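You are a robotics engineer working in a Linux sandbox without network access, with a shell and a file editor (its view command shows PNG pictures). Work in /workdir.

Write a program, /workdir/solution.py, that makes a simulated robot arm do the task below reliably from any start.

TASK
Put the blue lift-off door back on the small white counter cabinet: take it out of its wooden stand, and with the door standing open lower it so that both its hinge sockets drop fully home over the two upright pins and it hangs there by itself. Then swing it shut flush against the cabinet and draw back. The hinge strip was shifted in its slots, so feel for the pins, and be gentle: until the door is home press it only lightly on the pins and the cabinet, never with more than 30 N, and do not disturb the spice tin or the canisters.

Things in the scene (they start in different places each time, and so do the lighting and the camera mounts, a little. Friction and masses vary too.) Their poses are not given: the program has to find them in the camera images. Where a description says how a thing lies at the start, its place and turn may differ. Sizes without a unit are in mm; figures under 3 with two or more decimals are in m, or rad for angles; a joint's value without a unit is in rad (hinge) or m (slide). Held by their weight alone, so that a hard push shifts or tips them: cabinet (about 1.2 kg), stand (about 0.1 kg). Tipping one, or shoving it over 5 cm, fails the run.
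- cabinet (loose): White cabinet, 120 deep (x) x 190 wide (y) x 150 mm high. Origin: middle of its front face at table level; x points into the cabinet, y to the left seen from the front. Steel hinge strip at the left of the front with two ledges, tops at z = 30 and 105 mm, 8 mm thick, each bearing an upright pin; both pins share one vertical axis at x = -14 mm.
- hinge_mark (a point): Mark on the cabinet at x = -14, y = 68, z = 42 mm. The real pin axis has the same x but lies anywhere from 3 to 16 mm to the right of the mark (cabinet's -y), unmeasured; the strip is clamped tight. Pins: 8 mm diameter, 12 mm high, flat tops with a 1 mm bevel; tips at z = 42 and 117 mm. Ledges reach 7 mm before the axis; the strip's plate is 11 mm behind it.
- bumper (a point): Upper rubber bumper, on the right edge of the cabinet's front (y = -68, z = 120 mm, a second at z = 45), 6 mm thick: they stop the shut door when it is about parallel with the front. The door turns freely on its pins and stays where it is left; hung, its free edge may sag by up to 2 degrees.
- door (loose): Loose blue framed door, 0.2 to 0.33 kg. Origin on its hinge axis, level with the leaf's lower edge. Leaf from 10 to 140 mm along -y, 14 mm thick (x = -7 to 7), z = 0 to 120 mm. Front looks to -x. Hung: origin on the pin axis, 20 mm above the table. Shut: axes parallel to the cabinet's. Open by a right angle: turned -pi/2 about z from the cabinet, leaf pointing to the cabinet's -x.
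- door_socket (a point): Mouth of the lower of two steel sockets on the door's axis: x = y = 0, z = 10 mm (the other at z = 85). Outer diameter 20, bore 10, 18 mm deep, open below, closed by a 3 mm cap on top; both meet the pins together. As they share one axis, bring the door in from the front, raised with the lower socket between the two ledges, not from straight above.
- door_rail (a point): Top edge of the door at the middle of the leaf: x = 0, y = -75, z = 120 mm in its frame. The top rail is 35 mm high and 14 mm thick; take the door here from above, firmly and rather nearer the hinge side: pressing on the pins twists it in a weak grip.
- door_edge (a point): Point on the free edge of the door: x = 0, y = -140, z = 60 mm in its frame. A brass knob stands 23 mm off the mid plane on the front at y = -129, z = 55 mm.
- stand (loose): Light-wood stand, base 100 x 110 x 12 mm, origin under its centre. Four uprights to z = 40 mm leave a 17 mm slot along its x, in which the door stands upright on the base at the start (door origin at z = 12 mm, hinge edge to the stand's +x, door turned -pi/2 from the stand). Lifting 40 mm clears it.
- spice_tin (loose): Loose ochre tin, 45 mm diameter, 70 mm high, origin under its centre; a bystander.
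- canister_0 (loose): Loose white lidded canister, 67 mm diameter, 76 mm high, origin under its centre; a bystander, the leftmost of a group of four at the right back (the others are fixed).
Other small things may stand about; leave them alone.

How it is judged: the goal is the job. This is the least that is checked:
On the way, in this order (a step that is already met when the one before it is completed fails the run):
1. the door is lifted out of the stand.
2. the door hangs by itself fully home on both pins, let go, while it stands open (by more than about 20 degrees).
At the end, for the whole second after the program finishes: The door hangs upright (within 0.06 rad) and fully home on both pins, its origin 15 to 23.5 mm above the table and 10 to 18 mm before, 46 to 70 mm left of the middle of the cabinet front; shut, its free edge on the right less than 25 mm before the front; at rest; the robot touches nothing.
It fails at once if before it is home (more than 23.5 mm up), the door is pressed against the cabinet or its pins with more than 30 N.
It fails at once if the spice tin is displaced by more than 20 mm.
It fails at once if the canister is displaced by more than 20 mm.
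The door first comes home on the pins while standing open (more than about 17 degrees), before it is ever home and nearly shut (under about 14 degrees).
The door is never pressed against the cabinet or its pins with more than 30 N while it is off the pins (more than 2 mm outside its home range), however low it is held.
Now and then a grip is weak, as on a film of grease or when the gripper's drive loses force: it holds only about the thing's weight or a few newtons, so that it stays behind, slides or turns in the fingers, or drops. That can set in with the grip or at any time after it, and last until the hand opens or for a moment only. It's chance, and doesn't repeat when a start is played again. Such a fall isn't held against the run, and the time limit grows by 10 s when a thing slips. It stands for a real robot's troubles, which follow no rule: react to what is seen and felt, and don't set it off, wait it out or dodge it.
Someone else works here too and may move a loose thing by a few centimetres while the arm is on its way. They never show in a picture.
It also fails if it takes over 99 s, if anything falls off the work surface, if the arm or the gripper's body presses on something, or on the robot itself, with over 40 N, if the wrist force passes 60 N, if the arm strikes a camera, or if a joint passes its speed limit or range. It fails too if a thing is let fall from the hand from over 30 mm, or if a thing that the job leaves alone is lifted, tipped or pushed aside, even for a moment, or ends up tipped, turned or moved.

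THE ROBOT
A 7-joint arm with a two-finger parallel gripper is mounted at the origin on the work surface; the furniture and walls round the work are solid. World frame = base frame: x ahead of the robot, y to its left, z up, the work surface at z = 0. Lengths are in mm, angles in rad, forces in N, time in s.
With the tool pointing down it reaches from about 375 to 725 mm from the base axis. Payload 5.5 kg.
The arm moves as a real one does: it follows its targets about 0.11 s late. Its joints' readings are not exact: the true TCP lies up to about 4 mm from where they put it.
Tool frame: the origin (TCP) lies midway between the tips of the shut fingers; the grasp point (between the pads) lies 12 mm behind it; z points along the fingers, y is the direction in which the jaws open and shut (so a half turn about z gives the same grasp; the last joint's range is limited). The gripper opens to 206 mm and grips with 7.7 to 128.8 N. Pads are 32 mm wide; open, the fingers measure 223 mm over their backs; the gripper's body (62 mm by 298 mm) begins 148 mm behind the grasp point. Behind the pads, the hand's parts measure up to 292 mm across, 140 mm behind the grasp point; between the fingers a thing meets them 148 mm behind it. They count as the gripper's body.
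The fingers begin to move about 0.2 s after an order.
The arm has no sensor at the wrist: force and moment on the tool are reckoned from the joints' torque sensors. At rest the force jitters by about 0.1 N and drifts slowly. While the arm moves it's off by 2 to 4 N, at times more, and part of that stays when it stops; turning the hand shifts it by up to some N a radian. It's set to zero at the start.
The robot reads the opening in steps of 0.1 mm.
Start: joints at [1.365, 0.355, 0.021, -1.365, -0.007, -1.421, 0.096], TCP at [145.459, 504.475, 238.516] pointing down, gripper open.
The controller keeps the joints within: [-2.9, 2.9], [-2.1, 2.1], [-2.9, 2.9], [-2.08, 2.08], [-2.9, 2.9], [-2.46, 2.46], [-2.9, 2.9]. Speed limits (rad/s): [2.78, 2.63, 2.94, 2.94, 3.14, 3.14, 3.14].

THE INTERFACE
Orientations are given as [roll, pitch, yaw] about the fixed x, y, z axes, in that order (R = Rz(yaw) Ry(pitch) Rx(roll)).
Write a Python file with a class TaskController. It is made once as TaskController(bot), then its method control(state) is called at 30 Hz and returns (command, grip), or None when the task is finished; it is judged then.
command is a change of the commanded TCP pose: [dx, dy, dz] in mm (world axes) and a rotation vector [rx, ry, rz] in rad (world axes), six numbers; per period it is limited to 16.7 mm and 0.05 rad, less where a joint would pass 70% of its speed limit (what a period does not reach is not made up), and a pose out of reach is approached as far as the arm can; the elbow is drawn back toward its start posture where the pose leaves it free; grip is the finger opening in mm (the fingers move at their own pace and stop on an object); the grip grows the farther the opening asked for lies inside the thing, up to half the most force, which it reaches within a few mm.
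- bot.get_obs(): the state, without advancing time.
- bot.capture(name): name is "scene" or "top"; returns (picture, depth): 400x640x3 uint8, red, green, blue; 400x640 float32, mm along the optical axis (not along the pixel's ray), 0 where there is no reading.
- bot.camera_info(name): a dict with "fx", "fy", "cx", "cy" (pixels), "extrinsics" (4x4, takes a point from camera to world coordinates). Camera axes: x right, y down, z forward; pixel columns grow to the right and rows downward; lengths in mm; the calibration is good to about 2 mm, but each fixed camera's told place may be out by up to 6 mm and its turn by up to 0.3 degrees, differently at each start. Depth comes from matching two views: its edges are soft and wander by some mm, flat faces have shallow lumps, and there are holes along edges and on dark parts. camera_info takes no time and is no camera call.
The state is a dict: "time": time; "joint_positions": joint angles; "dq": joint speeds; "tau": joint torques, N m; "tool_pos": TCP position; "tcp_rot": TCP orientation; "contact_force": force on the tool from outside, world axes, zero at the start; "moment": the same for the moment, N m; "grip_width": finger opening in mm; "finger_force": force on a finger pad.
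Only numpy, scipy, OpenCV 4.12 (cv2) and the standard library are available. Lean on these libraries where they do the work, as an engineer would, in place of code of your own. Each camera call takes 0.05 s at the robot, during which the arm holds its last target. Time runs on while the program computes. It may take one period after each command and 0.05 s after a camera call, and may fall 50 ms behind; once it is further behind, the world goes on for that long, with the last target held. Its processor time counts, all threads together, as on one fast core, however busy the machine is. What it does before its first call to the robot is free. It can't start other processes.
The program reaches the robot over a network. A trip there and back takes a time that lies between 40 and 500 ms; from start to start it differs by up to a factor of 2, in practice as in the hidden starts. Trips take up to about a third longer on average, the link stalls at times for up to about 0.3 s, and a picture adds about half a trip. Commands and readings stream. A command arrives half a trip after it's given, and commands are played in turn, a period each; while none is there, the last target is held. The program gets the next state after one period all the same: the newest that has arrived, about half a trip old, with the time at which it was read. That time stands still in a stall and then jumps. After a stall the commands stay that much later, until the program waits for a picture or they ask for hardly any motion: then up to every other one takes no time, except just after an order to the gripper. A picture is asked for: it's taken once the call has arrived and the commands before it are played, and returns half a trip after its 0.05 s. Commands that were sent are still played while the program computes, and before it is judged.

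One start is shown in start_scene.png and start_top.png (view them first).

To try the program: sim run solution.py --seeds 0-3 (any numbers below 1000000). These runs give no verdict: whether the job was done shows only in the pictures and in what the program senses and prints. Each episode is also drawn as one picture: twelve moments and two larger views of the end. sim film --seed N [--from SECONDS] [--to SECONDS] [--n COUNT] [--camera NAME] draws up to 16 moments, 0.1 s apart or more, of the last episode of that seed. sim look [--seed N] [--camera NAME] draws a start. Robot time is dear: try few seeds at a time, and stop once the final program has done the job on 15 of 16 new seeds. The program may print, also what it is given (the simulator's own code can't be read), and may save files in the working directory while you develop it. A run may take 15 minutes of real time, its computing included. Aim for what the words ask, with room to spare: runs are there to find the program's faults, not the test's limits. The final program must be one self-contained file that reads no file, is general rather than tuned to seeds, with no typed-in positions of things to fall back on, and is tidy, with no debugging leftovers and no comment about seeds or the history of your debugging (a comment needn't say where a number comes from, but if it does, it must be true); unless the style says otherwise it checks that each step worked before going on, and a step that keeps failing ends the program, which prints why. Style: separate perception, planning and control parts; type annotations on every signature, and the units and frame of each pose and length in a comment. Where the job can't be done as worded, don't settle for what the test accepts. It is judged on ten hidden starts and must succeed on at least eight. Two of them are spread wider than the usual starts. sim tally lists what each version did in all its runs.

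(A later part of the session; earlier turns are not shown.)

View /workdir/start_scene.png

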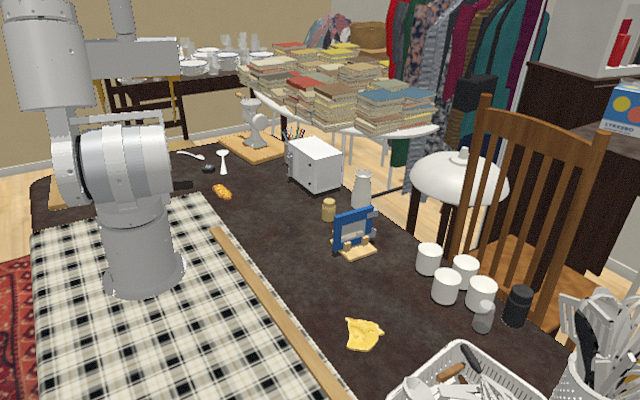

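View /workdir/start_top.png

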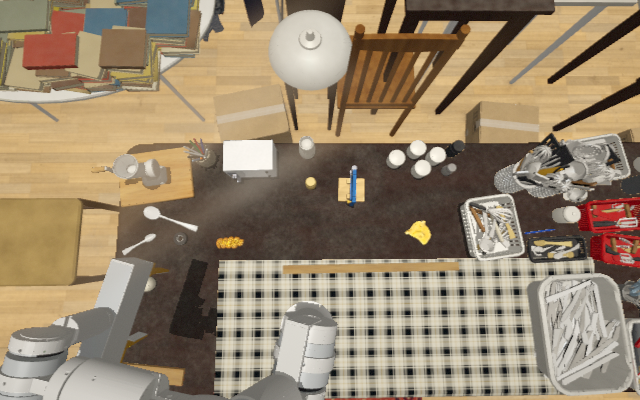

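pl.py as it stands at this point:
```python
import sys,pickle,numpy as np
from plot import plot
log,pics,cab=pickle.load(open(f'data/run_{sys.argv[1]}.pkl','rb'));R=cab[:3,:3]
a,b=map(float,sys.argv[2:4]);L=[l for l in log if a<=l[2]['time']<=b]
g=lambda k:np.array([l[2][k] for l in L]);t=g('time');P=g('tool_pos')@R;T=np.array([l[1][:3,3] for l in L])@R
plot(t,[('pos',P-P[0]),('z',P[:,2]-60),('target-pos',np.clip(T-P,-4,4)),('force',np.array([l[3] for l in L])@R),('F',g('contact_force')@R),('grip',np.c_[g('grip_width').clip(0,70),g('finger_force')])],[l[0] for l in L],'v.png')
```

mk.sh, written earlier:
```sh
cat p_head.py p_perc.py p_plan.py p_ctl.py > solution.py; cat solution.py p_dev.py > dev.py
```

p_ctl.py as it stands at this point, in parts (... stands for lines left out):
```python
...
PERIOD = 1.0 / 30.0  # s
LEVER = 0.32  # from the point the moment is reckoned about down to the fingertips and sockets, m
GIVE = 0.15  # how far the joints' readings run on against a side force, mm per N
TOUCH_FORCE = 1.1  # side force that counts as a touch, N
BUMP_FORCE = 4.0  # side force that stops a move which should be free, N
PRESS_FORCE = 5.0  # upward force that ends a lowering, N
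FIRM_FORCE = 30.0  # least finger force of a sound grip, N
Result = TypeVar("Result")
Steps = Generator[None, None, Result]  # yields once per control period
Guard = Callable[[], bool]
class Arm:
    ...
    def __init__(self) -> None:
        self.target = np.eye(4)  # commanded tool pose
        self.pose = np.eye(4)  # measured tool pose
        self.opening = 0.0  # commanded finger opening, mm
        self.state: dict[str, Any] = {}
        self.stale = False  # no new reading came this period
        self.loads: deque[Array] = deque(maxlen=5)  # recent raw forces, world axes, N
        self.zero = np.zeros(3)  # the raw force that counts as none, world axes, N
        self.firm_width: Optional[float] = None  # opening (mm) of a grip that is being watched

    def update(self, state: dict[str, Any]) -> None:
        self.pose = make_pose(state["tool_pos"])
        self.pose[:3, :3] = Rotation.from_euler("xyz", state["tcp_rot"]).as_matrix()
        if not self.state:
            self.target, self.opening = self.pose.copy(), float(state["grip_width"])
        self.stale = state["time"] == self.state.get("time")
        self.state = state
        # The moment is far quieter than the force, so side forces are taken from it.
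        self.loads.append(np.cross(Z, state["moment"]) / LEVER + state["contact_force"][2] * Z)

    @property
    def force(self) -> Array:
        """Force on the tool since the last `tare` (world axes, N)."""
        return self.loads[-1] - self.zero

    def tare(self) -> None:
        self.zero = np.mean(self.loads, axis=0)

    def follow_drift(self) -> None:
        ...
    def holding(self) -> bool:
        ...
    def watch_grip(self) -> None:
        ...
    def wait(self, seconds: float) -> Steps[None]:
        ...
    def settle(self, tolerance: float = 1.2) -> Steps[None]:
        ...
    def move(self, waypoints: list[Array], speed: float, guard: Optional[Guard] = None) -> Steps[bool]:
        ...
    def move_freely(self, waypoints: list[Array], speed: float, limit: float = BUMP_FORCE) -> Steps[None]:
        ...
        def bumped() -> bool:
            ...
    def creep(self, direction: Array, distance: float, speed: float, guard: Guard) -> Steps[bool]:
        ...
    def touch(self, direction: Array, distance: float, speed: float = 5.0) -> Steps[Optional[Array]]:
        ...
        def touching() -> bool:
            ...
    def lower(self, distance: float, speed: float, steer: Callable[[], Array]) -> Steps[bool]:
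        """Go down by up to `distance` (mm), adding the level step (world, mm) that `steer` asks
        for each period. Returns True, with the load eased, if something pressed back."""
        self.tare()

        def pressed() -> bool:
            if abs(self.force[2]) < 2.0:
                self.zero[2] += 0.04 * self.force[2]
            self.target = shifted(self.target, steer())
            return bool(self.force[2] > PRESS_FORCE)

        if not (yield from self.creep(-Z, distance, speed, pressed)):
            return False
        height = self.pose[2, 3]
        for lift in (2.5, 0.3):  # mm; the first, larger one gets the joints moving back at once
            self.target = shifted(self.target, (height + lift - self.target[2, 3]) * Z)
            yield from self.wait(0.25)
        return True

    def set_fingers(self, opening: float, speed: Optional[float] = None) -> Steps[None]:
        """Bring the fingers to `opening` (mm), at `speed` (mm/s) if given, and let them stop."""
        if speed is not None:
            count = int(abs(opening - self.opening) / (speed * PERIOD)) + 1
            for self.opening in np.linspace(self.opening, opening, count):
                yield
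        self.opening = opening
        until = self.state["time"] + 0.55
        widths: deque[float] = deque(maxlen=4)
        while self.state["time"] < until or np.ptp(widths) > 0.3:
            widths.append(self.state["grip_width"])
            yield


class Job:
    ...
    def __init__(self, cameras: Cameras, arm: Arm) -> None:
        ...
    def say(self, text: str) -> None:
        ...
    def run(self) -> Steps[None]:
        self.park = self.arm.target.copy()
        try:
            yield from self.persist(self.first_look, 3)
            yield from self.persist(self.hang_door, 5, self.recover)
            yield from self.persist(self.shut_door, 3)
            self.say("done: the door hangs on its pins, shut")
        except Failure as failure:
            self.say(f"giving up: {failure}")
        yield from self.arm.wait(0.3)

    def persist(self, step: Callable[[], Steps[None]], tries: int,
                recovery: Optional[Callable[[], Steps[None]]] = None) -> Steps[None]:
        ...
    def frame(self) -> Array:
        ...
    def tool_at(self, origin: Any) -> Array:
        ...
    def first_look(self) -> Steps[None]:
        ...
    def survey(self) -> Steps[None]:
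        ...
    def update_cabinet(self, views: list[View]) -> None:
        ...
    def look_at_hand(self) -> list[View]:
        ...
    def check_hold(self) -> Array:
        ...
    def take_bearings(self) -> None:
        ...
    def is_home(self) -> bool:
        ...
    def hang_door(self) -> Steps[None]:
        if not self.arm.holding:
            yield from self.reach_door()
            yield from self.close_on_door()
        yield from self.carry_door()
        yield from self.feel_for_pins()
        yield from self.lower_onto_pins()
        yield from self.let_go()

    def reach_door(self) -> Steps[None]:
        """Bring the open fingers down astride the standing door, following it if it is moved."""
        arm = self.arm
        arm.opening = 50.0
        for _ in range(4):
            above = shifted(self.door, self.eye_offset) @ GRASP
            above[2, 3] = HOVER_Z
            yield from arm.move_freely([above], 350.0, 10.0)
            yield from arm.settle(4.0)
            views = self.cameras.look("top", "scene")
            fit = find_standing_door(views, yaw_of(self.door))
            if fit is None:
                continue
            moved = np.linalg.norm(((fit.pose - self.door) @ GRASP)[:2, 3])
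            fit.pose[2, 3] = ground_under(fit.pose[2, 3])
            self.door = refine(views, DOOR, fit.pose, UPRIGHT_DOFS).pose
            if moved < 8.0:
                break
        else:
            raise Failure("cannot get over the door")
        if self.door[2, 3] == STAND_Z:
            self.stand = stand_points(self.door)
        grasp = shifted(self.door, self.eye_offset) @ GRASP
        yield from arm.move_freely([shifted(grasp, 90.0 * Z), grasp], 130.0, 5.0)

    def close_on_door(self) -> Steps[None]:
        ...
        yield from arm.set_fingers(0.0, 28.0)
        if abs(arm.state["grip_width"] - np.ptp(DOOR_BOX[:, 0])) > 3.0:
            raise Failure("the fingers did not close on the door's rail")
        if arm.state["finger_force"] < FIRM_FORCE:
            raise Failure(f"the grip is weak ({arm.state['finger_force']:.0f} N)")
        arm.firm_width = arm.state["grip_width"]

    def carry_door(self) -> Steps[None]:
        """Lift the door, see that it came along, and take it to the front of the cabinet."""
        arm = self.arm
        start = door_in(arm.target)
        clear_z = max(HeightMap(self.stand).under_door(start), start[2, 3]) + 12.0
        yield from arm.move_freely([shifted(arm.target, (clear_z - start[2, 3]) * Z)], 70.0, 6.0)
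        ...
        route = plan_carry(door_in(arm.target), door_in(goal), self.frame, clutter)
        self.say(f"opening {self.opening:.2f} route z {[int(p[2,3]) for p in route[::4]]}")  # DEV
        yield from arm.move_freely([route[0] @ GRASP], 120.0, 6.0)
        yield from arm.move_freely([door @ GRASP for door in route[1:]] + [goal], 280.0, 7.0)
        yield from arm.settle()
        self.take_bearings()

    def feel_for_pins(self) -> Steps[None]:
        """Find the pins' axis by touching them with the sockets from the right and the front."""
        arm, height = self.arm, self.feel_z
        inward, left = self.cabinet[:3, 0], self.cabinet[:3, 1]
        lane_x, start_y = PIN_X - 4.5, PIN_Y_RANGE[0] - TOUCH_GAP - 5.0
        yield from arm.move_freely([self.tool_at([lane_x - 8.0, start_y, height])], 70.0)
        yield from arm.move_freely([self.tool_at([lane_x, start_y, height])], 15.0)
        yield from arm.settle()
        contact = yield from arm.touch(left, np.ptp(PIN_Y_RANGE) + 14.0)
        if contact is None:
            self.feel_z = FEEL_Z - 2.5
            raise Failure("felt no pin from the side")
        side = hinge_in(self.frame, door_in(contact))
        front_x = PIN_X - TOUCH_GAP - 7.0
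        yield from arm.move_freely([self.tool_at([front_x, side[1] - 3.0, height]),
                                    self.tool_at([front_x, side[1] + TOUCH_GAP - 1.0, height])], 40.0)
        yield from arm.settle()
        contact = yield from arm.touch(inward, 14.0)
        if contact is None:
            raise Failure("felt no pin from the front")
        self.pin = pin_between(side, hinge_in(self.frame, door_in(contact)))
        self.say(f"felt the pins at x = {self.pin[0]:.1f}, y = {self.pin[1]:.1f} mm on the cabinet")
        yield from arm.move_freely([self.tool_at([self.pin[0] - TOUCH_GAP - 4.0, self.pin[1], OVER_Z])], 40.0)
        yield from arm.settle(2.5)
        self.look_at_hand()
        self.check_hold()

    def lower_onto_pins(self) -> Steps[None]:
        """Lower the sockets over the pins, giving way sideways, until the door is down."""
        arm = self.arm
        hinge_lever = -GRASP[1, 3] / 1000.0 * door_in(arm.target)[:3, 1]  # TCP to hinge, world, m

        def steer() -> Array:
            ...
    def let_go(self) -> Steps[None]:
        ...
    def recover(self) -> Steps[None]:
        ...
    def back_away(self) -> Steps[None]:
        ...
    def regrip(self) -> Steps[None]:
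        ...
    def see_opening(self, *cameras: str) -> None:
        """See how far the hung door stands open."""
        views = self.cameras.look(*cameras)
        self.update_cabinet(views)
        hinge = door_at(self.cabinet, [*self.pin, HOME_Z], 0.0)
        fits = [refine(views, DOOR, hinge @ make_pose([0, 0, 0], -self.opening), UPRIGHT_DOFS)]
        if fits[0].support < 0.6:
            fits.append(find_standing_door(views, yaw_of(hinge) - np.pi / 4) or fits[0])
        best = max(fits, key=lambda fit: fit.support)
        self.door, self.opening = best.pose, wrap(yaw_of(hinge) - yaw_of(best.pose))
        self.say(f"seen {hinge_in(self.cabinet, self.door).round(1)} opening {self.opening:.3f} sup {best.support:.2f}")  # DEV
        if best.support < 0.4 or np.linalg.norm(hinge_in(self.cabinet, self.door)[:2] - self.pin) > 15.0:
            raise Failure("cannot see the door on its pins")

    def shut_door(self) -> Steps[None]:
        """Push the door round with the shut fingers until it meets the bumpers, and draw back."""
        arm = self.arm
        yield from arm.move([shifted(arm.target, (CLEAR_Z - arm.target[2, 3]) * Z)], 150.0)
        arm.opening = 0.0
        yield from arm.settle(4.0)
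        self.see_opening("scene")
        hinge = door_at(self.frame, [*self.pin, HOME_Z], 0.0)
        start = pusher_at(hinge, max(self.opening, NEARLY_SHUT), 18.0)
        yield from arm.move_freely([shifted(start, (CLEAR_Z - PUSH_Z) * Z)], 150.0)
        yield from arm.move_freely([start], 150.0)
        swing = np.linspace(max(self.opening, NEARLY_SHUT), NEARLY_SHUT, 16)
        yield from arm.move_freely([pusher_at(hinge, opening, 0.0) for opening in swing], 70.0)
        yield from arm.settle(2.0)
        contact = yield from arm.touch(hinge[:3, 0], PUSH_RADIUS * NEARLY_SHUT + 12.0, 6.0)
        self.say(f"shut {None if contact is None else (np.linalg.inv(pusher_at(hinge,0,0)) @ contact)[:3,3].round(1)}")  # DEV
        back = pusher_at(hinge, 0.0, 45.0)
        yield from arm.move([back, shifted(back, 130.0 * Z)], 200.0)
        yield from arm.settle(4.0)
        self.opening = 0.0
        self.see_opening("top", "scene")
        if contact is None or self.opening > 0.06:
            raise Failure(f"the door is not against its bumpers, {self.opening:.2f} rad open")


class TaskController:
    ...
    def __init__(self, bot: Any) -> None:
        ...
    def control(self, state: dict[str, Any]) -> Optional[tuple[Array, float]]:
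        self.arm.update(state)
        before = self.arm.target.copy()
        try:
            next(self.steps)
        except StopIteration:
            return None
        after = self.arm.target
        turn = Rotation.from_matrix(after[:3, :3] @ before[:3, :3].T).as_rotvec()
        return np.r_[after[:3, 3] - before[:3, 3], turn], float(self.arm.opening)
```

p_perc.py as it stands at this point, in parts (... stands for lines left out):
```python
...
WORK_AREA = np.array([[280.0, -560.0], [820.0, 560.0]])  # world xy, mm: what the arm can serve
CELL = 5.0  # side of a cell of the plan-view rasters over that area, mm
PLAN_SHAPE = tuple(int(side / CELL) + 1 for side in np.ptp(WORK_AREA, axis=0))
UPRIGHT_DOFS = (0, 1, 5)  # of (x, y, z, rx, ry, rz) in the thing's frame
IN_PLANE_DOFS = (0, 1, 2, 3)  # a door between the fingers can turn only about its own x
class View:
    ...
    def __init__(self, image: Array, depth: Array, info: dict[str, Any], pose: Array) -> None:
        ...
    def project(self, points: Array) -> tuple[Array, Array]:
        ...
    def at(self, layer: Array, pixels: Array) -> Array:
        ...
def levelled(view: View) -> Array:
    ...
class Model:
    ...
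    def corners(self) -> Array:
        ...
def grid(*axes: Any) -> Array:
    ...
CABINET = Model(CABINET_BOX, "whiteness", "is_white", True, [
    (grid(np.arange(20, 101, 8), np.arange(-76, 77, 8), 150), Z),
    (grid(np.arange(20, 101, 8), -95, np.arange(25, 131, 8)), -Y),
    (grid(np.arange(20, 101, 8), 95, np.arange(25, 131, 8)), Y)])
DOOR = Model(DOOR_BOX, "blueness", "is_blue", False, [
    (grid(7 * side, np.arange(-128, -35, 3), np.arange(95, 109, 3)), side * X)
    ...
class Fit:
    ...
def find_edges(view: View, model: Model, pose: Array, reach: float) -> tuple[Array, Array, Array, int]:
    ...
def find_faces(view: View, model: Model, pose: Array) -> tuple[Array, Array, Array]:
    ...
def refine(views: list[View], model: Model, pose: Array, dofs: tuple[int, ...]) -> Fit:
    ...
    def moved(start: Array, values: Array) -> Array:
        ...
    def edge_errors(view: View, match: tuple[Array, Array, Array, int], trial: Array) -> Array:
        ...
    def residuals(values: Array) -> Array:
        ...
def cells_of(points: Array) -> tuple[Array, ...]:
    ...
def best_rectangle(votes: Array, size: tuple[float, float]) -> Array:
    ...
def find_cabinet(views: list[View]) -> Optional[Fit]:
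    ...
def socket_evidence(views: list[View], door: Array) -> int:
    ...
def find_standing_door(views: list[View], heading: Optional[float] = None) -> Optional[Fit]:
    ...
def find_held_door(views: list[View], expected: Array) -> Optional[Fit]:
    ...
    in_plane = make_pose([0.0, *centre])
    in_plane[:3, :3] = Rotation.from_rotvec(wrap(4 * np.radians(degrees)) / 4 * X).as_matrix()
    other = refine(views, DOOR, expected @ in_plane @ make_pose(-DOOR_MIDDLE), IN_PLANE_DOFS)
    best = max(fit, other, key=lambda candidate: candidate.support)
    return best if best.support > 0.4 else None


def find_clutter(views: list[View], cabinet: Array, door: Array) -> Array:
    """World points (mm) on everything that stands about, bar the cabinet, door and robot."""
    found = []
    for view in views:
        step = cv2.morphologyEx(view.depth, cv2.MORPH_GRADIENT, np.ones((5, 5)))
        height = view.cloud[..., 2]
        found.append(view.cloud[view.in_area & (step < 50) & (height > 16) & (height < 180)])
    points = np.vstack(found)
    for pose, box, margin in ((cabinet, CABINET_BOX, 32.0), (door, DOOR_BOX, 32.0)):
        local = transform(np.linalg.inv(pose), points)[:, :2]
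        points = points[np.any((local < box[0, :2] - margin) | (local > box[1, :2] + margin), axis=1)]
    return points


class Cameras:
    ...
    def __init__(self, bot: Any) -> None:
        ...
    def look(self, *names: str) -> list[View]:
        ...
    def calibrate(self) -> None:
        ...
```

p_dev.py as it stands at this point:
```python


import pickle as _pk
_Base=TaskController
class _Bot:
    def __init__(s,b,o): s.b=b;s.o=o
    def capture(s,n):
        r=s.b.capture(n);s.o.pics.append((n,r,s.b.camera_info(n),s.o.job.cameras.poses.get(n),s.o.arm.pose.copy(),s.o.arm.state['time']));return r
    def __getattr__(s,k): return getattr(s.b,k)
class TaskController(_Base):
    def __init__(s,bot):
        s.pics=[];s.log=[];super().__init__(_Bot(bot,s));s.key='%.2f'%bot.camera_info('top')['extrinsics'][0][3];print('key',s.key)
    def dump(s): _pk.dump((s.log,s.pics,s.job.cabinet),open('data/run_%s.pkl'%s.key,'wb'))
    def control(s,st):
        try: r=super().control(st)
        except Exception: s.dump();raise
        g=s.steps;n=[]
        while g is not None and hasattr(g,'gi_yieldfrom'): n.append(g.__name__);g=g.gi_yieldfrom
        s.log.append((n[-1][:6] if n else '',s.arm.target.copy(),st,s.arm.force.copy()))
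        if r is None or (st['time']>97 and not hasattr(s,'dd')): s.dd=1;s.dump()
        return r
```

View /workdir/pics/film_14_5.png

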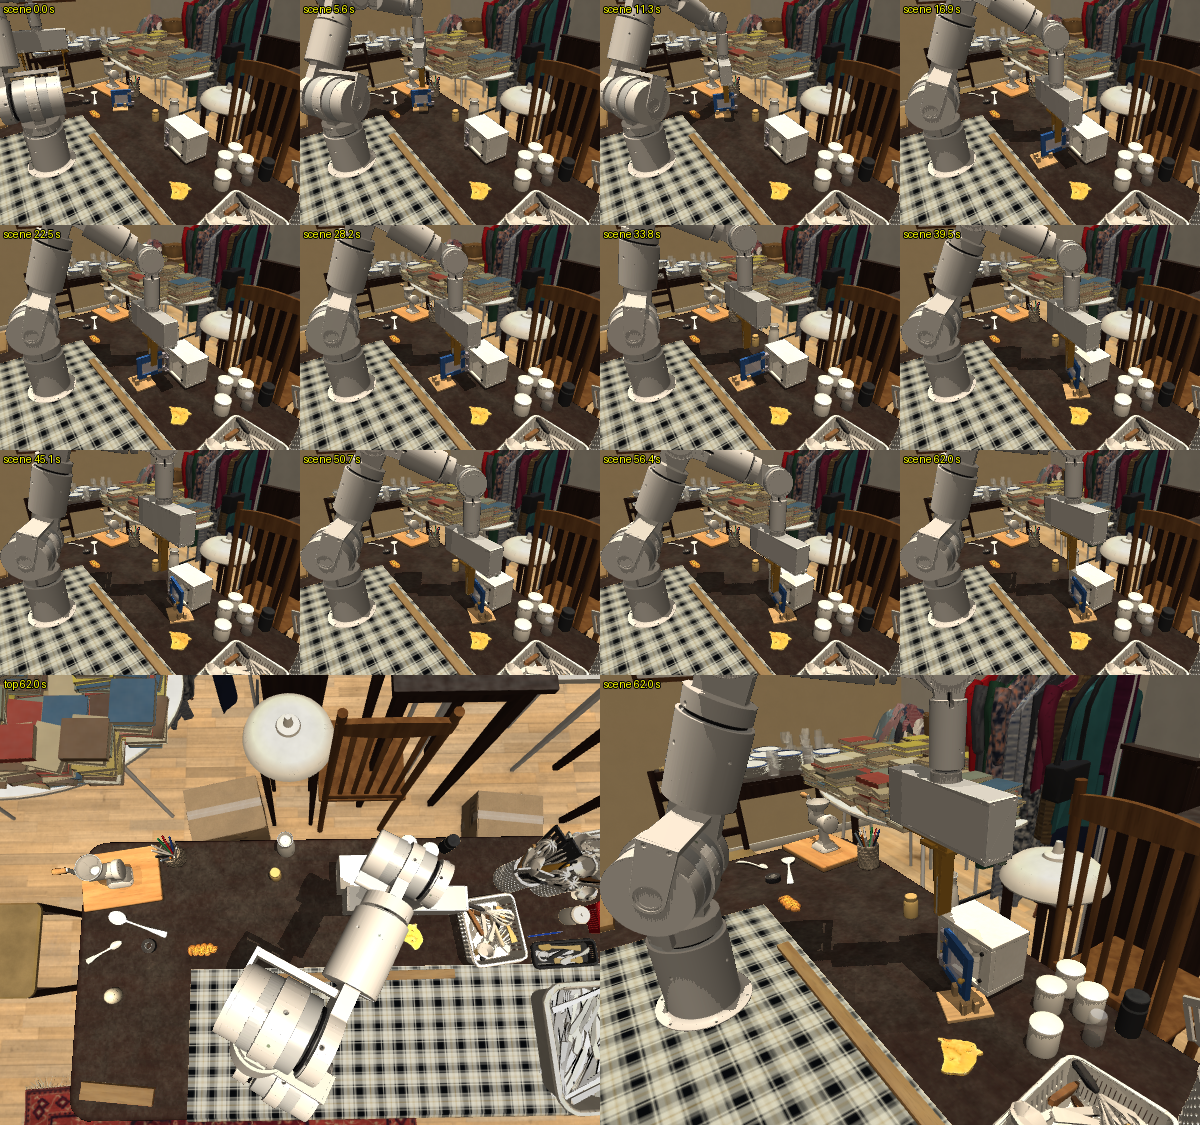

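```bash
cd /workdir; python3 - <<'E'
s=open('p_ctl.py').read()
def R(a,b):
    global s
    assert a in s,a
    s=s.replace(a,b)
R('''            fit.pose[2, 3] = ground_under(fit.pose[2, 3])
''','''            fit.pose[2, 3] = ground_under(fit.pose[2, 3]) if len(self.stand) else STAND_Z
''')
R('''        if self.door[2, 3] == STAND_Z:
''','''        if np.isclose(self.door[2, 3], STAND_Z):
''')
R('''        self.pose = np.eye(4)  # measured tool pose
''','''        self.sent = np.eye(4)  # tool pose that the commands given so far add up to
        self.pose = np.eye(4)  # measured tool pose
''')
R("self.target = np.eye(4)  # commanded tool pose","self.target = np.eye(4)  # wanted tool pose")
R('''            self.target, self.opening = self.pose.copy(), float(state["grip_width"])
''','''            self.target = self.sent = self.pose
            self.opening = float(state["grip_width"])
''')
R('''    @property
    def force(''','''    def command(self) -> Array:
        """This period's step toward the target: world mm, then a world rotation vector."""
        shift = self.target[:3, 3] - self.sent[:3, 3]
        turn = Rotation.from_matrix(self.target[:3, :3] @ self.sent[:3, :3].T).as_rotvec()
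        share = 1.0 / max(1.0, np.linalg.norm(shift) / MAX_STEP, np.linalg.norm(turn) / MAX_TURN)
        self.sent = shifted(self.sent, share * shift)
        self.sent[:3, :3] = (Rotation.from_rotvec(share * turn)
                             * Rotation.from_matrix(self.sent[:3, :3])).as_matrix()
        return share * np.r_[shift, turn]

    @property
    def force(''')
R("LEVER = ","MAX_STEP, MAX_TURN = 14.0, 0.04  # per period: mm, rad\nLEVER = ")
a=s.index('        calm = 0\n');b=s.index('    def move(')
s=s[:a]+'''        goal = self.target
        for retry in (True, False):
            calm = 0
            for _ in range(round(1.8 / PERIOD)):
                error = np.linalg.norm(self.pose[:3, 3] - goal[:3, 3])
                calm = calm + (not self.stale) if error < tolerance else 0
                if calm >= 6:
                    return
                yield
            if error < tolerance + 2.0:
                return
            self.target = self.sent = self.pose  # the robot has cut some commands short
            if retry:
                yield from self.move_freely([goal], 60.0)
        raise Failure(f"the arm stopped {error:.0f} mm short of its target")

'''+s[b:]
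R('''        before = self.arm.target.copy()
''','')
a=s.index('        after = self.arm.target')
s=s[:a]+'        return self.arm.command(), float(self.arm.opening)\n'
R("self.park = self.arm.target.copy()","self.park = self.arm.target")
R("TOUCH_GAP - 5.0\n","TOUCH_GAP - 7.0\n");R("np.ptp(PIN_Y_RANGE) + 14.0","np.ptp(PIN_Y_RANGE) + 17.0")
a=s.index('        fits = [refine(views, DOOR, hinge @');b=s.index('    def shut_door')
s=s[:a]+'''        fit = find_hung_door(views, hinge, self.opening)
        if fit is None:
            raise Failure("cannot see the door on its pins")
        self.door, self.opening = fit.pose, wrap(yaw_of(hinge) - yaw_of(fit.pose))
        self.say(f"seen {hinge_in(self.cabinet, self.door).round(1)} opening {self.opening:.3f} sup {fit.support:.2f}")  # DEV

'''+s[b:]
open('p_ctl.py','w').write(s)
s=open('p_perc.py').read()
R('''def find_clutter(''','''def find_hung_door(views: list[View], shut: Array, opening: float) -> Optional[Fit]:
    """Find the door on its hinge, given its pose when `shut` and its likely `opening` (rad)."""
    def fits_from(openings: Any) -> list[Fit]:
        fits = [refine(views, DOOR, shut @ make_pose([0, 0, 0], -angle), UPRIGHT_DOFS)
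                for angle in openings]
        return [fit for fit in fits if np.linalg.norm((fit.pose - shut)[:3, 3]) < 12.0]

    fits = fits_from([opening])
    if not fits or fits[0].support < 0.7:
        fits += fits_from(np.arange(0.0, 2.0, 0.12))
    return max((fit for fit in fits if fit.support > 0.4), key=lambda fit: fit.support, default=None)


def find_clutter(''')
open('p_perc.py','w').write(s)
E
sh mk.sh; sim run dev.py --seeds 4-5,9-12
```

```text
seed 4: ran (47.49 s, 1.06 s of it while the program computed)
  peaks (forces smoothed over 0.04 s; joint_speed as a share of its limit): {'wrist_N': 12.02, 'joint_speed': 0.31}
  printed:
    key 345.72
     11.0 s: hold off [-1.7 -0.9  1.3] turn 0.001 w 13.05
     11.0 s: opening 1.57 route z [52, 52, 52, 30, 26, 26, 26, 26, 26, 26, 26]
     15.4 s: hold off [ 1.8 -1.7 -0.2] turn 0.016 w 13.05
     24.6 s: felt the pins at x = -13.4, y = 53.9 mm on the cabinet
     25.5 s: hold off [ 1.7 -2.3  0.7] turn 0.010 w 13.05
     32.4 s: lowered True [-12.9  54.5  20.1] seen [-12.5  54.9  21.2] 0.018
     33.0 s: loose [-13.2  53.3  21.9] 0.037
     33.0 s: the door hangs on the pins
     34.9 s: seen [-14.3  56.3  20. ] opening 1.500 sup 0.93
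     43.5 s: shut [-0.7 -6.  -0.2]
     45.1 s: seen [-11.9  51.3  20. ] opening 0.015 sup 0.91
     45.1 s: done: the door hangs on its pins, shut
seed 5: ran (45.75 s, 1.09 s of it while the program computed)
  peaks (forces smoothed over 0.04 s; joint_speed as a share of its limit): {'wrist_N': 9.34, 'joint_speed': 0.24}
  printed:
    key 320.14
      9.4 s: hold off [-1.2 -0.7 -0.1] turn 0.010 w 13.05
      9.4 s: opening 1.57 route z [52, 52, 52, 27, 26, 26, 26, 26, 26, 26, 26]
     13.6 s: hold off [-4.2  3.  -0.6] turn 0.005 w 13.05
     21.8 s: felt the pins at x = -13.3, y = 50.0 mm on the cabinet
     22.6 s: hold off [-4.   1.2  0.7] turn 0.001 w 13.05
     29.6 s: lowered True [-12.6  50.1  20.5] seen [-12.1  51.5  20. ] 0.003
     30.5 s: loose [-13.6  50.5  21.4] 0.033
     30.5 s: the door hangs on the pins
     32.5 s: seen [-14.9  53.   20. ] opening 1.525 sup 0.92
     41.9 s: shut [ 4.4 -5.9 -0.4]
     43.5 s: seen [-12.8  49.6  20. ] opening 0.019 sup 0.92
     43.5 s: done: the door hangs on its pins, shut
seed 9: ran (42.47 s, 0.97 s of it while the program computed)
  peaks (forces smoothed over 0.04 s; joint_speed as a share of its limit): {'wrist_N': 15.13, 'joint_speed': 0.25}; upsets: ['cabinet was moved 22 mm at 10.4 s']
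  printed:
    key 317.74
      8.6 s: hold off [ 0.3 -0.4 -1. ] turn 0.010 w 13.05
      8.6 s: opening 1.57 route z [52, 52, 52, 52, 46, 26, 26, 26, 26, 26, 26]
     11.7 s: hold off [-0.5 -1.3  0.7] turn 0.006 w 13.05
     20.0 s: felt the pins at x = -14.0, y = 53.0 mm on the cabinet
     20.8 s: hold off [-0.4 -1.8  0.9] turn 0.007 w 13.05
     27.7 s: lowered True [-13.8  53.   20.3] seen [-14.3  52.3  20.6] 0.009
     28.5 s: loose [-13.9  53.6  19.7] 0.032
     28.5 s: the door hangs on the pins
     30.4 s: seen [-16.2  53.6  20. ] opening 1.533 sup 0.93
     38.4 s: shut [-3.6 -6.1 -0.6]
     40.2 s: seen [-13.3  51.3  20. ] opening 0.020 sup 0.93
     40.2 s: done: the door hangs on its pins, shut
seed 10: ran (47.26 s, 1.16 s of it while the program computed)
  peaks (forces smoothed over 0.04 s; joint_speed as a share of its limit): {'wrist_N': 15.47, 'joint_speed': 0.32}
  printed:
    key 332.75
     11.5 s: hold off [-0.6  2.1  1. ] turn 0.002 w 13.05
     11.5 s: opening 1.57 route z [52, 52, 52, 26, 26, 26, 26, 26, 26, 26, 26]
     16.2 s: hold off [ 0.2 -0.6 -0.6] turn 0.007 w 13.05
     25.1 s: felt the pins at x = -14.5, y = 54.0 mm on the cabinet
     26.0 s: hold off [ 1.3  2.  -1.7] turn 0.000 w 13.05
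     33.0 s: lowered True [-14.1  54.5  20.1] seen [-14.2  52.6  21.9] 0.008
     33.6 s: loose [-14.6  51.7  22.5] 0.033
     33.6 s: the door hangs on the pins
     35.3 s: seen [-15.2  55.7  20. ] opening 1.513 sup 0.92
     43.2 s: shut [-2.4 -6.1 -0.4]
     44.9 s: seen [-13.4  53.3  20. ] opening 0.010 sup 0.90
     44.9 s: done: the door hangs on its pins, shut
seed 11: ran (46.66 s, 1.18 s of it while the program computed)
  peaks (forces smoothed over 0.04 s; joint_speed as a share of its limit): {'wrist_N': 8.22, 'joint_speed': 0.3}
  printed:
    key 321.06
     10.3 s: hold off [-0.3  0.2 -0.7] turn 0.013 w 13.05
     10.3 s: opening 1.57 route z [52, 52, 52, 52, 28, 26, 26, 26, 26, 26, 26]
     14.3 s: hold off [ 2.4  0.  -1.1] turn 0.004 w 13.05
     24.2 s: felt the pins at x = -14.5, y = 58.9 mm on the cabinet
     25.0 s: hold off [ 2.5 -0.5 -0.2] turn 0.006 w 13.05
     31.7 s: lowered True [-13.9  59.3  20.3] seen [-13.9  60.1  21.9] 0.021
     32.5 s: loose [-14.6  59.5  22.3] 0.045
     32.5 s: the door hangs on the pins
     34.4 s: seen [-15.4  65.2  20. ] opening 1.480 sup 0.93
     42.8 s: shut [ 1.5 -6.1 -0.4]
     44.4 s: seen [-13.6  56.9  20. ] opening 0.020 sup 0.90
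     44.4 s: done: the door hangs on its pins, shut
seed 12: ran (46.8 s, 1.39 s of it while the program computed)
  peaks (forces smoothed over 0.04 s; joint_speed as a share of its limit): {'wrist_N': 9.95, 'joint_speed': 0.19}
  printed:
    key 324.73
      8.8 s: hold off [ 0.3 -2.4  1.4] turn 0.019 w 13.05
      8.8 s: opening 1.57 route z [52, 52, 52, 28, 26, 26, 26, 26, 26, 26, 26]
     12.7 s: hold off [-0.1 -0.3  1.1] turn 0.005 w 13.05
     23.7 s: felt the pins at x = -12.5, y = 62.8 mm on the cabinet
     24.6 s: hold off [0.4 0.7 0.4] turn 0.007 w 13.05
     31.4 s: lowered True [-12.   62.3  20.3] seen [-11.9  61.   20.1] 0.003
     32.0 s: loose [-11.6  61.7  19.5] 0.003
     32.0 s: the door hangs on the pins
     34.0 s: seen [-15.1  62.3  20. ] opening 1.520 sup 0.93
     42.9 s: shut [ 1.9 -6.2 -0.4]
     44.5 s: seen [-12.8  59.4  20. ] opening 0.017 sup 0.71
     44.5 s: done: the door hangs on its pins, shut
seed 4 drawn, picture: /workdir/pics/film_20_4.png
seed 5 drawn, picture: /workdir/pics/film_20_5.png
seed 9 drawn, picture: /workdir/pics/film_20_9.png
seed 10 drawn, picture: /workdir/pics/film_20_10.png
seed 11 drawn, picture: /workdir/pics/film_20_11.png
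seed 12 drawn, picture: /workdir/pics/film_20_12.png
6 run
```

```bash
cd /workdir; python3 pl.py 320.14 22 45
```

View /workdir/v.png

View /workdir/pics/film_20_5.png

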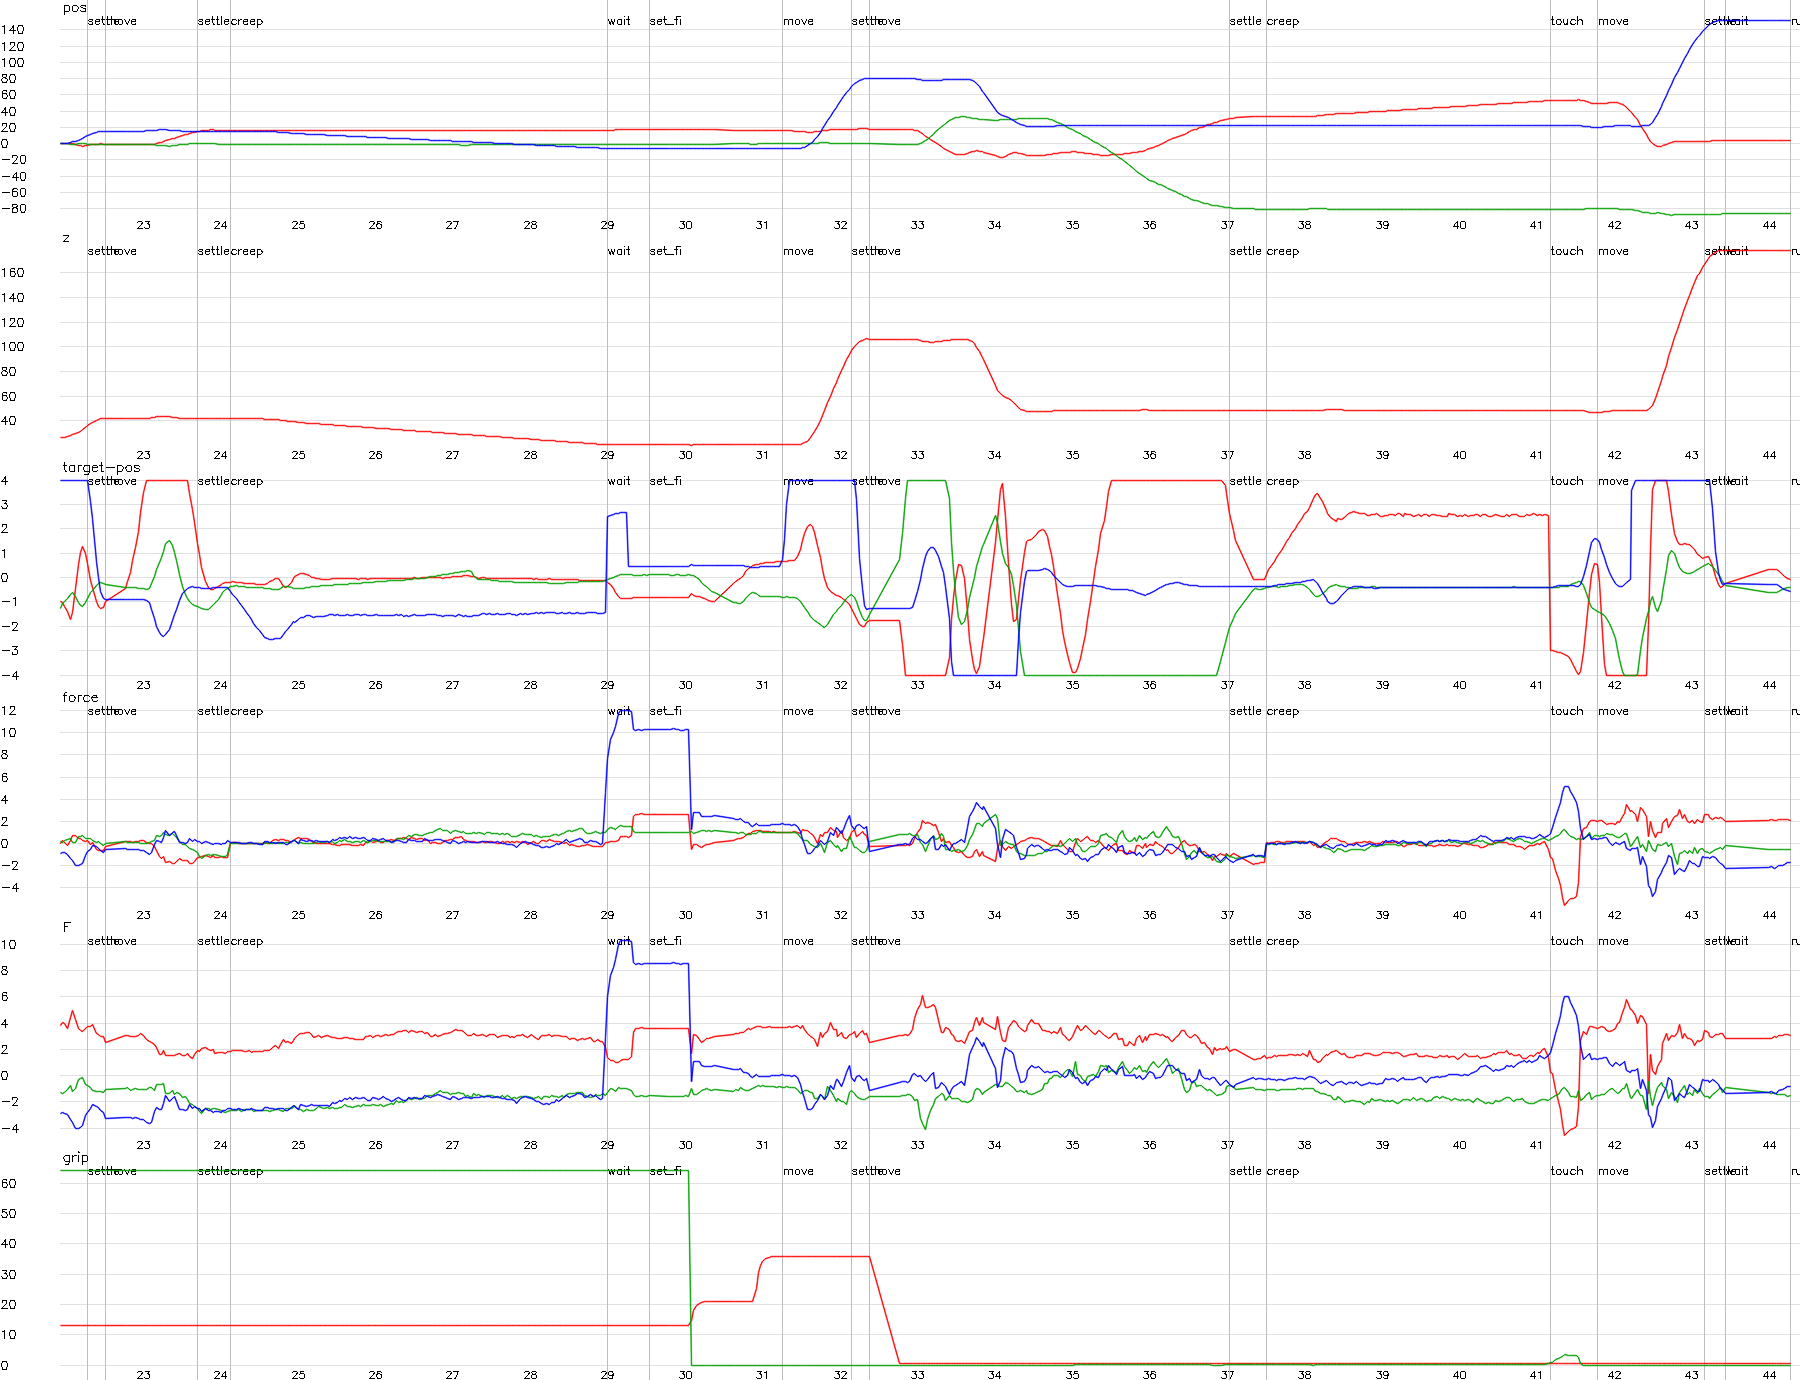

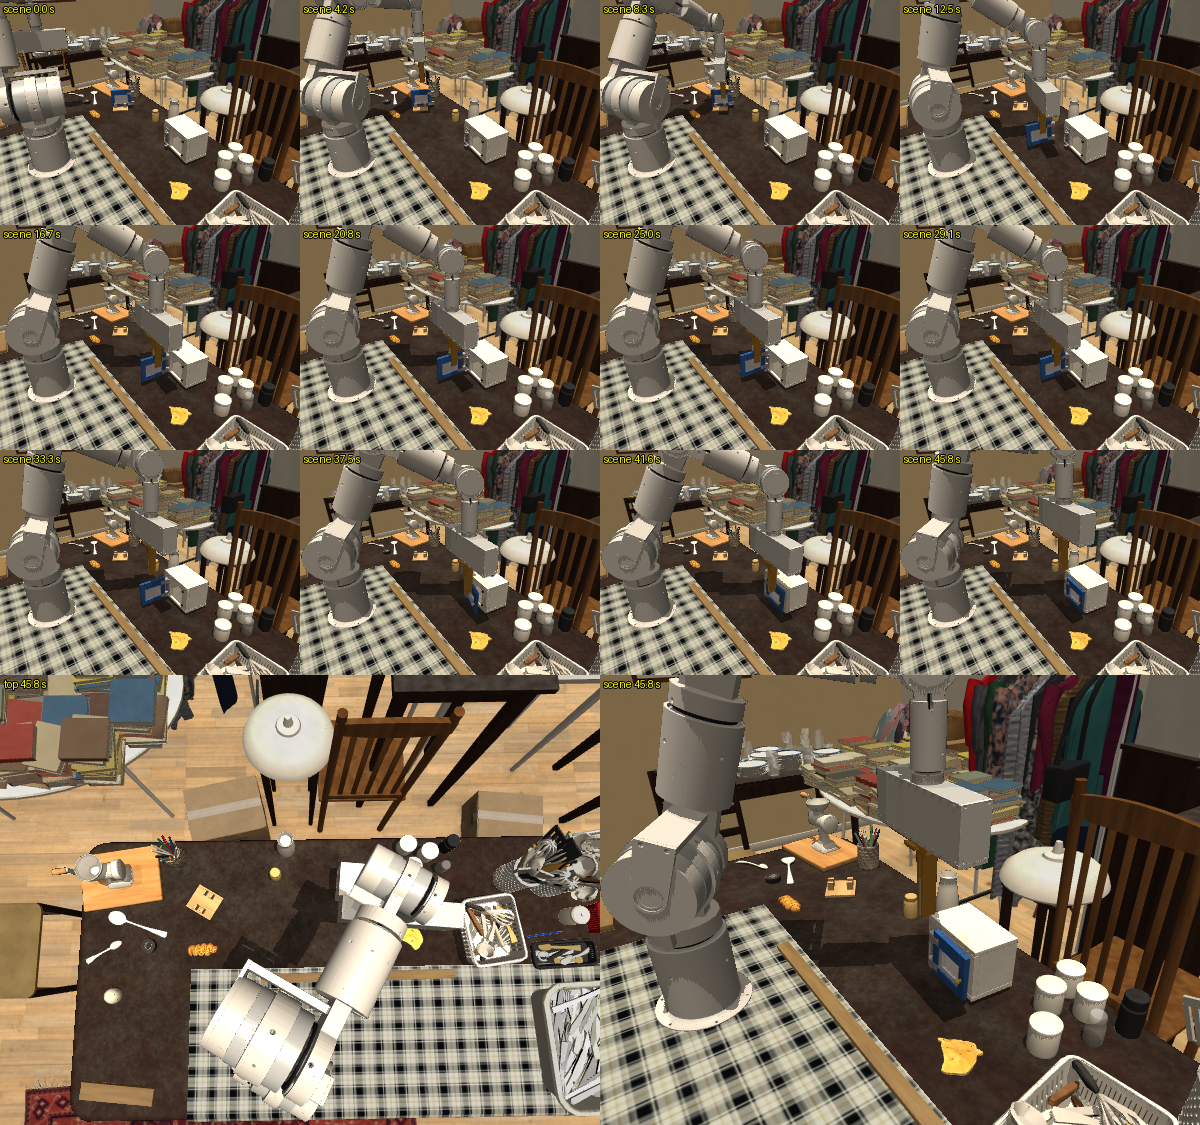

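```bash
cd /workdir; python3 - <<'E'
s=open('p_ctl.py').read()
def R(a,b):
    global s
    assert a in s,a
    s=s.replace(a,b)
a=s.index('        for lift in (2.5, 0.3)');b=s.index('    def set_fingers')
s=s[:a]+'''        self.target = shifted(self.target, (height + 2.5 - self.target[2, 3]) * Z)
        for _ in range(round(0.8 / PERIOD)):
            if self.force[2] < PRESS_FORCE:
                break
            yield
        self.target = shifted(self.target, -2.2 * Z)
        yield from self.wait(0.2)
        return True

'''+s[b:]
R("(CLEAR_Z - PUSH_Z) * Z)], 150.0)","(CLEAR_Z - PUSH_Z) * Z)], 150.0, 7.0)")
R("([start], 150.0)","([start], 100.0, 6.0)")
R("swing], 70.0)","swing], 70.0, 5.0)")
R("+ 12.0, 6.0)","+ 12.0, 4.0)")
open('p_ctl.py','w').write(s)
E
cat > p_slip.py <<'E'

_Dev=TaskController
SC={'345.72':('carry_door',2.9,.2,False),'320.14':('carry_door',0.75,.2,True),'317.74':('feel_for_pins',3.0,.25,True),'332.75':('lower_onto_pins',1.6,.25,True),'321.06':('carry_door',2.9,.2,True)}
class TaskController(_Dev):
    def control(s,st):
        sc=SC.get(s.key)
        if not hasattr(s,'n'): s.n=0
        g=s.steps;names=[]
        while g is not None and hasattr(g,'gi_yieldfrom'): names.append(g.__name__);g=g.gi_yieldfrom
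        if sc and (s.n or sc[0] in names): s.n+=1
        t=s.n/30-sc[1]
        if sc[3] and 0<t<sc[2]+.8 and st['grip_width']>10: st=dict(st,finger_force=64.,grip_width=13.05)
        r=super().control(st)
        if r is not None and 0<t<sc[2]:
            if t<.04: print('   induced at',st['time'])
            return r[0],15.
        return r
E
sh mk.sh; cat dev.py p_slip.py > slip.py; sim run slip.py --seeds 4,5,9,10,11
```

```text
seed 4: ran (56.62 s, 1.17 s of it while the program computed)
  peaks (forces smoothed over 0.04 s; joint_speed as a share of its limit): {'wrist_N': 15.68, 'joint_speed': 0.31}
  printed:
    key 345.72
     11.1 s: hold off [-1.4 -0.4  0.9] turn 0.001 w 13.05
     11.1 s: opening 1.57 route z [52, 52, 52, 30, 26, 26, 26, 26, 26, 26, 26]
       induced at 13.2333
     13.6 s: hang_door, try 1: the grip gave way (opening 14.0 mm, 1 N)
     14.6 s: regrip ground 0.0 lowest -0.9 tilt 0.01 z 26.9
     15.7 s: settled [475.4 112.3   0.7] tilt 0.009
     19.5 s: hold off [-2.5 -1.5 -0. ] turn 0.012 w 13.05
     19.5 s: opening 1.57 route z [26, 26, 26, 26, 26, 26, 26, 26, 26, 26, 26]
     22.2 s: hold off [-1.  -0.8 -1.2] turn 0.009 w 13.05
     31.1 s: felt the pins at x = -13.5, y = 53.2 mm on the cabinet
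     32.0 s: hold off [-1.5 -2.3  0.4] turn 0.006 w 13.05
     40.0 s: lowered True [-12.9  53.8  19.5] seen [-12.4  54.3  21.2] 0.013
     40.5 s: loose [-13.   56.1  20. ] 0.031
     40.5 s: the door hangs on the pins
     42.2 s: seen [-14.5  56.   20. ] opening 1.507 sup 0.93
     52.6 s: shut [ 2.4 -6.1 -0.4]
     54.3 s: seen [-12.   50.2  20. ] opening 0.015 sup 0.89
     54.3 s: done: the door hangs on its pins, shut
seed 5: ran (28.07 s, 0.71 s of it while the program computed)
  peaks (forces smoothed over 0.04 s; joint_speed as a share of its limit): {'wrist_N': 19.13, 'joint_speed': 0.16}
  printed:
    key 320.14
       induced at 9.0833
      9.4 s: hold off [-9.3  5.  35.4] turn 0.156 w 13.05
      9.4 s: hang_door, try 1: the door has slid 35 mm and turned 0.16 rad in the hand
     10.4 s: regrip ground 12.0 lowest 7.3 tilt 0.14 z 52.6
     11.5 s: settled [603.9 260.7  12.5] tilt 0.005
     15.3 s: hang_door, try 2: met something on the way, force [  3.7   1.  -16.5] N
     15.9 s: regrip ground 12.0 lowest 12.0 tilt 0.01 z 11.9
     16.6 s: hang_door, try 3: met something on the way, force [-2.5 -0.  11.6] N
     18.8 s: regrip ground 12.0 lowest 11.6 tilt 0.01 z 12.1
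     19.9 s: settled [606.7 261.   13.7] tilt 0.012
     22.4 s: hang_door, try 4: the grip is weak (20 N)
     22.9 s: regrip ground 12.0 lowest 11.6 tilt 0.01 z 12.6
     24.0 s: settled [607.2 262.   13.3] tilt 0.012
     26.0 s: hang_door, try 5: the grip is weak (9 N)
     26.4 s: giving up: hang_door failed 5 times
seed 9: ran (58.78 s, 1.26 s of it while the program computed)
  peaks (forces smoothed over 0.04 s; joint_speed as a share of its limit): {'wrist_N': 21.17, 'joint_speed': 0.25}; upsets: ['cabinet was moved 22 mm at 10.5 s']
  printed:
    key 317.74
      8.7 s: hold off [-0.8 -2.5  0.2] turn 0.015 w 13.05
      8.7 s: opening 1.57 route z [52, 52, 52, 52, 46, 26, 26, 26, 26, 26, 26]
     11.8 s: hold off [-0.6 -1.3  0.7] turn 0.007 w 13.05
       induced at 15.1167
     16.3 s: hang_door, try 1: the grip gave way (opening 13.7 mm, 64 N)
     17.7 s: hang_door, try 2: met something on the way, force [1.3 0.1 9.8] N
     20.1 s: regrip ground 0.0 lowest 1.2 tilt 0.16 z 28.9
     21.1 s: settled [ 4.053e+02 -4.140e+01  2.000e-01] tilt 0.011
     25.1 s: hold off [-0.4 -0.3 -0. ] turn 0.009 w 13.05
     25.1 s: opening 1.57 route z [26, 26, 26, 26, 26, 26, 26, 26, 26, 26, 26]
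     26.9 s: hold off [-0.5 -0.3 -0.3] turn 0.012 w 13.05
     35.0 s: felt the pins at x = -14.8, y = 51.7 mm on the cabinet
     35.8 s: hold off [-0.5 -1.8  0.4] turn 0.005 w 13.05
     43.3 s: lowered True [-14.6  51.3  19.5] seen [-13.8  52.9  19.4] 0.009
     44.1 s: loose [-14.3  53.   19.6] 0.031
     44.1 s: the door hangs on the pins
     46.0 s: seen [-16.5  53.5  20. ] opening 1.533 sup 0.93
     55.0 s: shut [-3.1 -6.  -1. ]
     56.6 s: seen [-13.   51.4  20. ] opening 0.025 sup 0.91
     56.6 s: done: the door hangs on its pins, shut
seed 10: ran (41.69 s, 0.81 s of it while the program computed)
  peaks (forces smoothed over 0.04 s; joint_speed as a share of its limit): {'wrist_N': 34.23, 'joint_speed': 0.32}
  printed:
    key 332.75
     11.4 s: hold off [-0.7  1.7  1.4] turn 0.003 w 13.05
     11.4 s: opening 1.57 route z [52, 52, 52, 26, 26, 26, 26, 26, 26, 26, 26]
     16.0 s: hold off [ 0.5 -0.2 -0.5] turn 0.007 w 13.05
     24.9 s: felt the pins at x = -14.5, y = 53.8 mm on the cabinet
     25.8 s: hold off [ 0.9  0.6 -0.5] turn 0.000 w 13.05
       induced at 27.7167
     29.3 s: lowered True [-14.9  53.7  38.3] seen [-14.7  51.8  22. ] 0.034
     29.3 s: hold off [ 0.6  1.7 18.8] turn 0.034 w 13.80
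     29.3 s: hang_door, try 1: the door has slid 19 mm and turned 0.03 rad in the hand
     33.0 s: hang_door, try 2: met something on the way, force [  4.5   0.2 -10. ] N
     35.4 s: hang_door, try 3: met something on the way, force [ 7.8 -0.5  0.5] N
     37.4 s: hang_door, try 4: met something on the way, force [ 3.6 -3.5 -0.7] N
     39.5 s: hang_door, try 5: met something on the way, force [ 5.4 -2.3 -0.4] N
     40.0 s: giving up: hang_door failed 5 times
seed 11: ran (56.59 s, 1.33 s of it while the program computed)
  peaks (forces smoothed over 0.04 s; joint_speed as a share of its limit): {'wrist_N': 27.55, 'joint_speed': 0.3}
  printed:
    key 321.06
     10.4 s: hold off [-0.4  0.4 -0.7] turn 0.015 w 13.05
     10.4 s: opening 1.57 route z [52, 52, 52, 52, 30, 26, 26, 26, 26, 26, 26]
       induced at 12.6167
     13.8 s: hang_door, try 1: met something on the way, force [-1.6 -2.7 18.9] N
     14.4 s: regrip ground 0.0 lowest 2.4 tilt 0.01 z 30.4
     15.5 s: settled [471.2 165.1   1.1] tilt 0.006
     18.9 s: hold off [-1.1  1.1 -2. ] turn 0.007 w 13.05
     18.9 s: opening 1.57 route z [26, 26, 26, 26, 26, 26, 26, 26, 26, 26, 26]
     21.2 s: hold off [-1.4  0.8 -2.2] turn 0.007 w 13.05
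     30.8 s: felt the pins at x = -14.2, y = 58.8 mm on the cabinet
     31.6 s: hold off [-1.8 -0.7 -0.5] turn 0.010 w 13.05
     39.0 s: lowered True [-13.8  59.4  19.3] seen [-14.   60.3  22.2] 0.022
     39.6 s: loose [-14.7  58.8  22.7] 0.041
     39.6 s: the door hangs on the pins
     41.6 s: seen [-15.3  64.7  20. ] opening 1.493 sup 0.94
     52.6 s: shut [ 5.4 -6.1 -0.4]
     54.5 s: seen [-13.5  57.1  20. ] opening 0.022 sup 0.91
     54.5 s: done: the door hangs on its pins, shut
seed 4 drawn, picture: /workdir/pics/film_25_4.png
seed 5 drawn, picture: /workdir/pics/film_25_5.png
seed 9 drawn, picture: /workdir/pics/film_25_9.png
seed 10 drawn, picture: /workdir/pics/film_25_10.png
seed 11 drawn, picture: /workdir/pics/film_25_11.png
5 run
```

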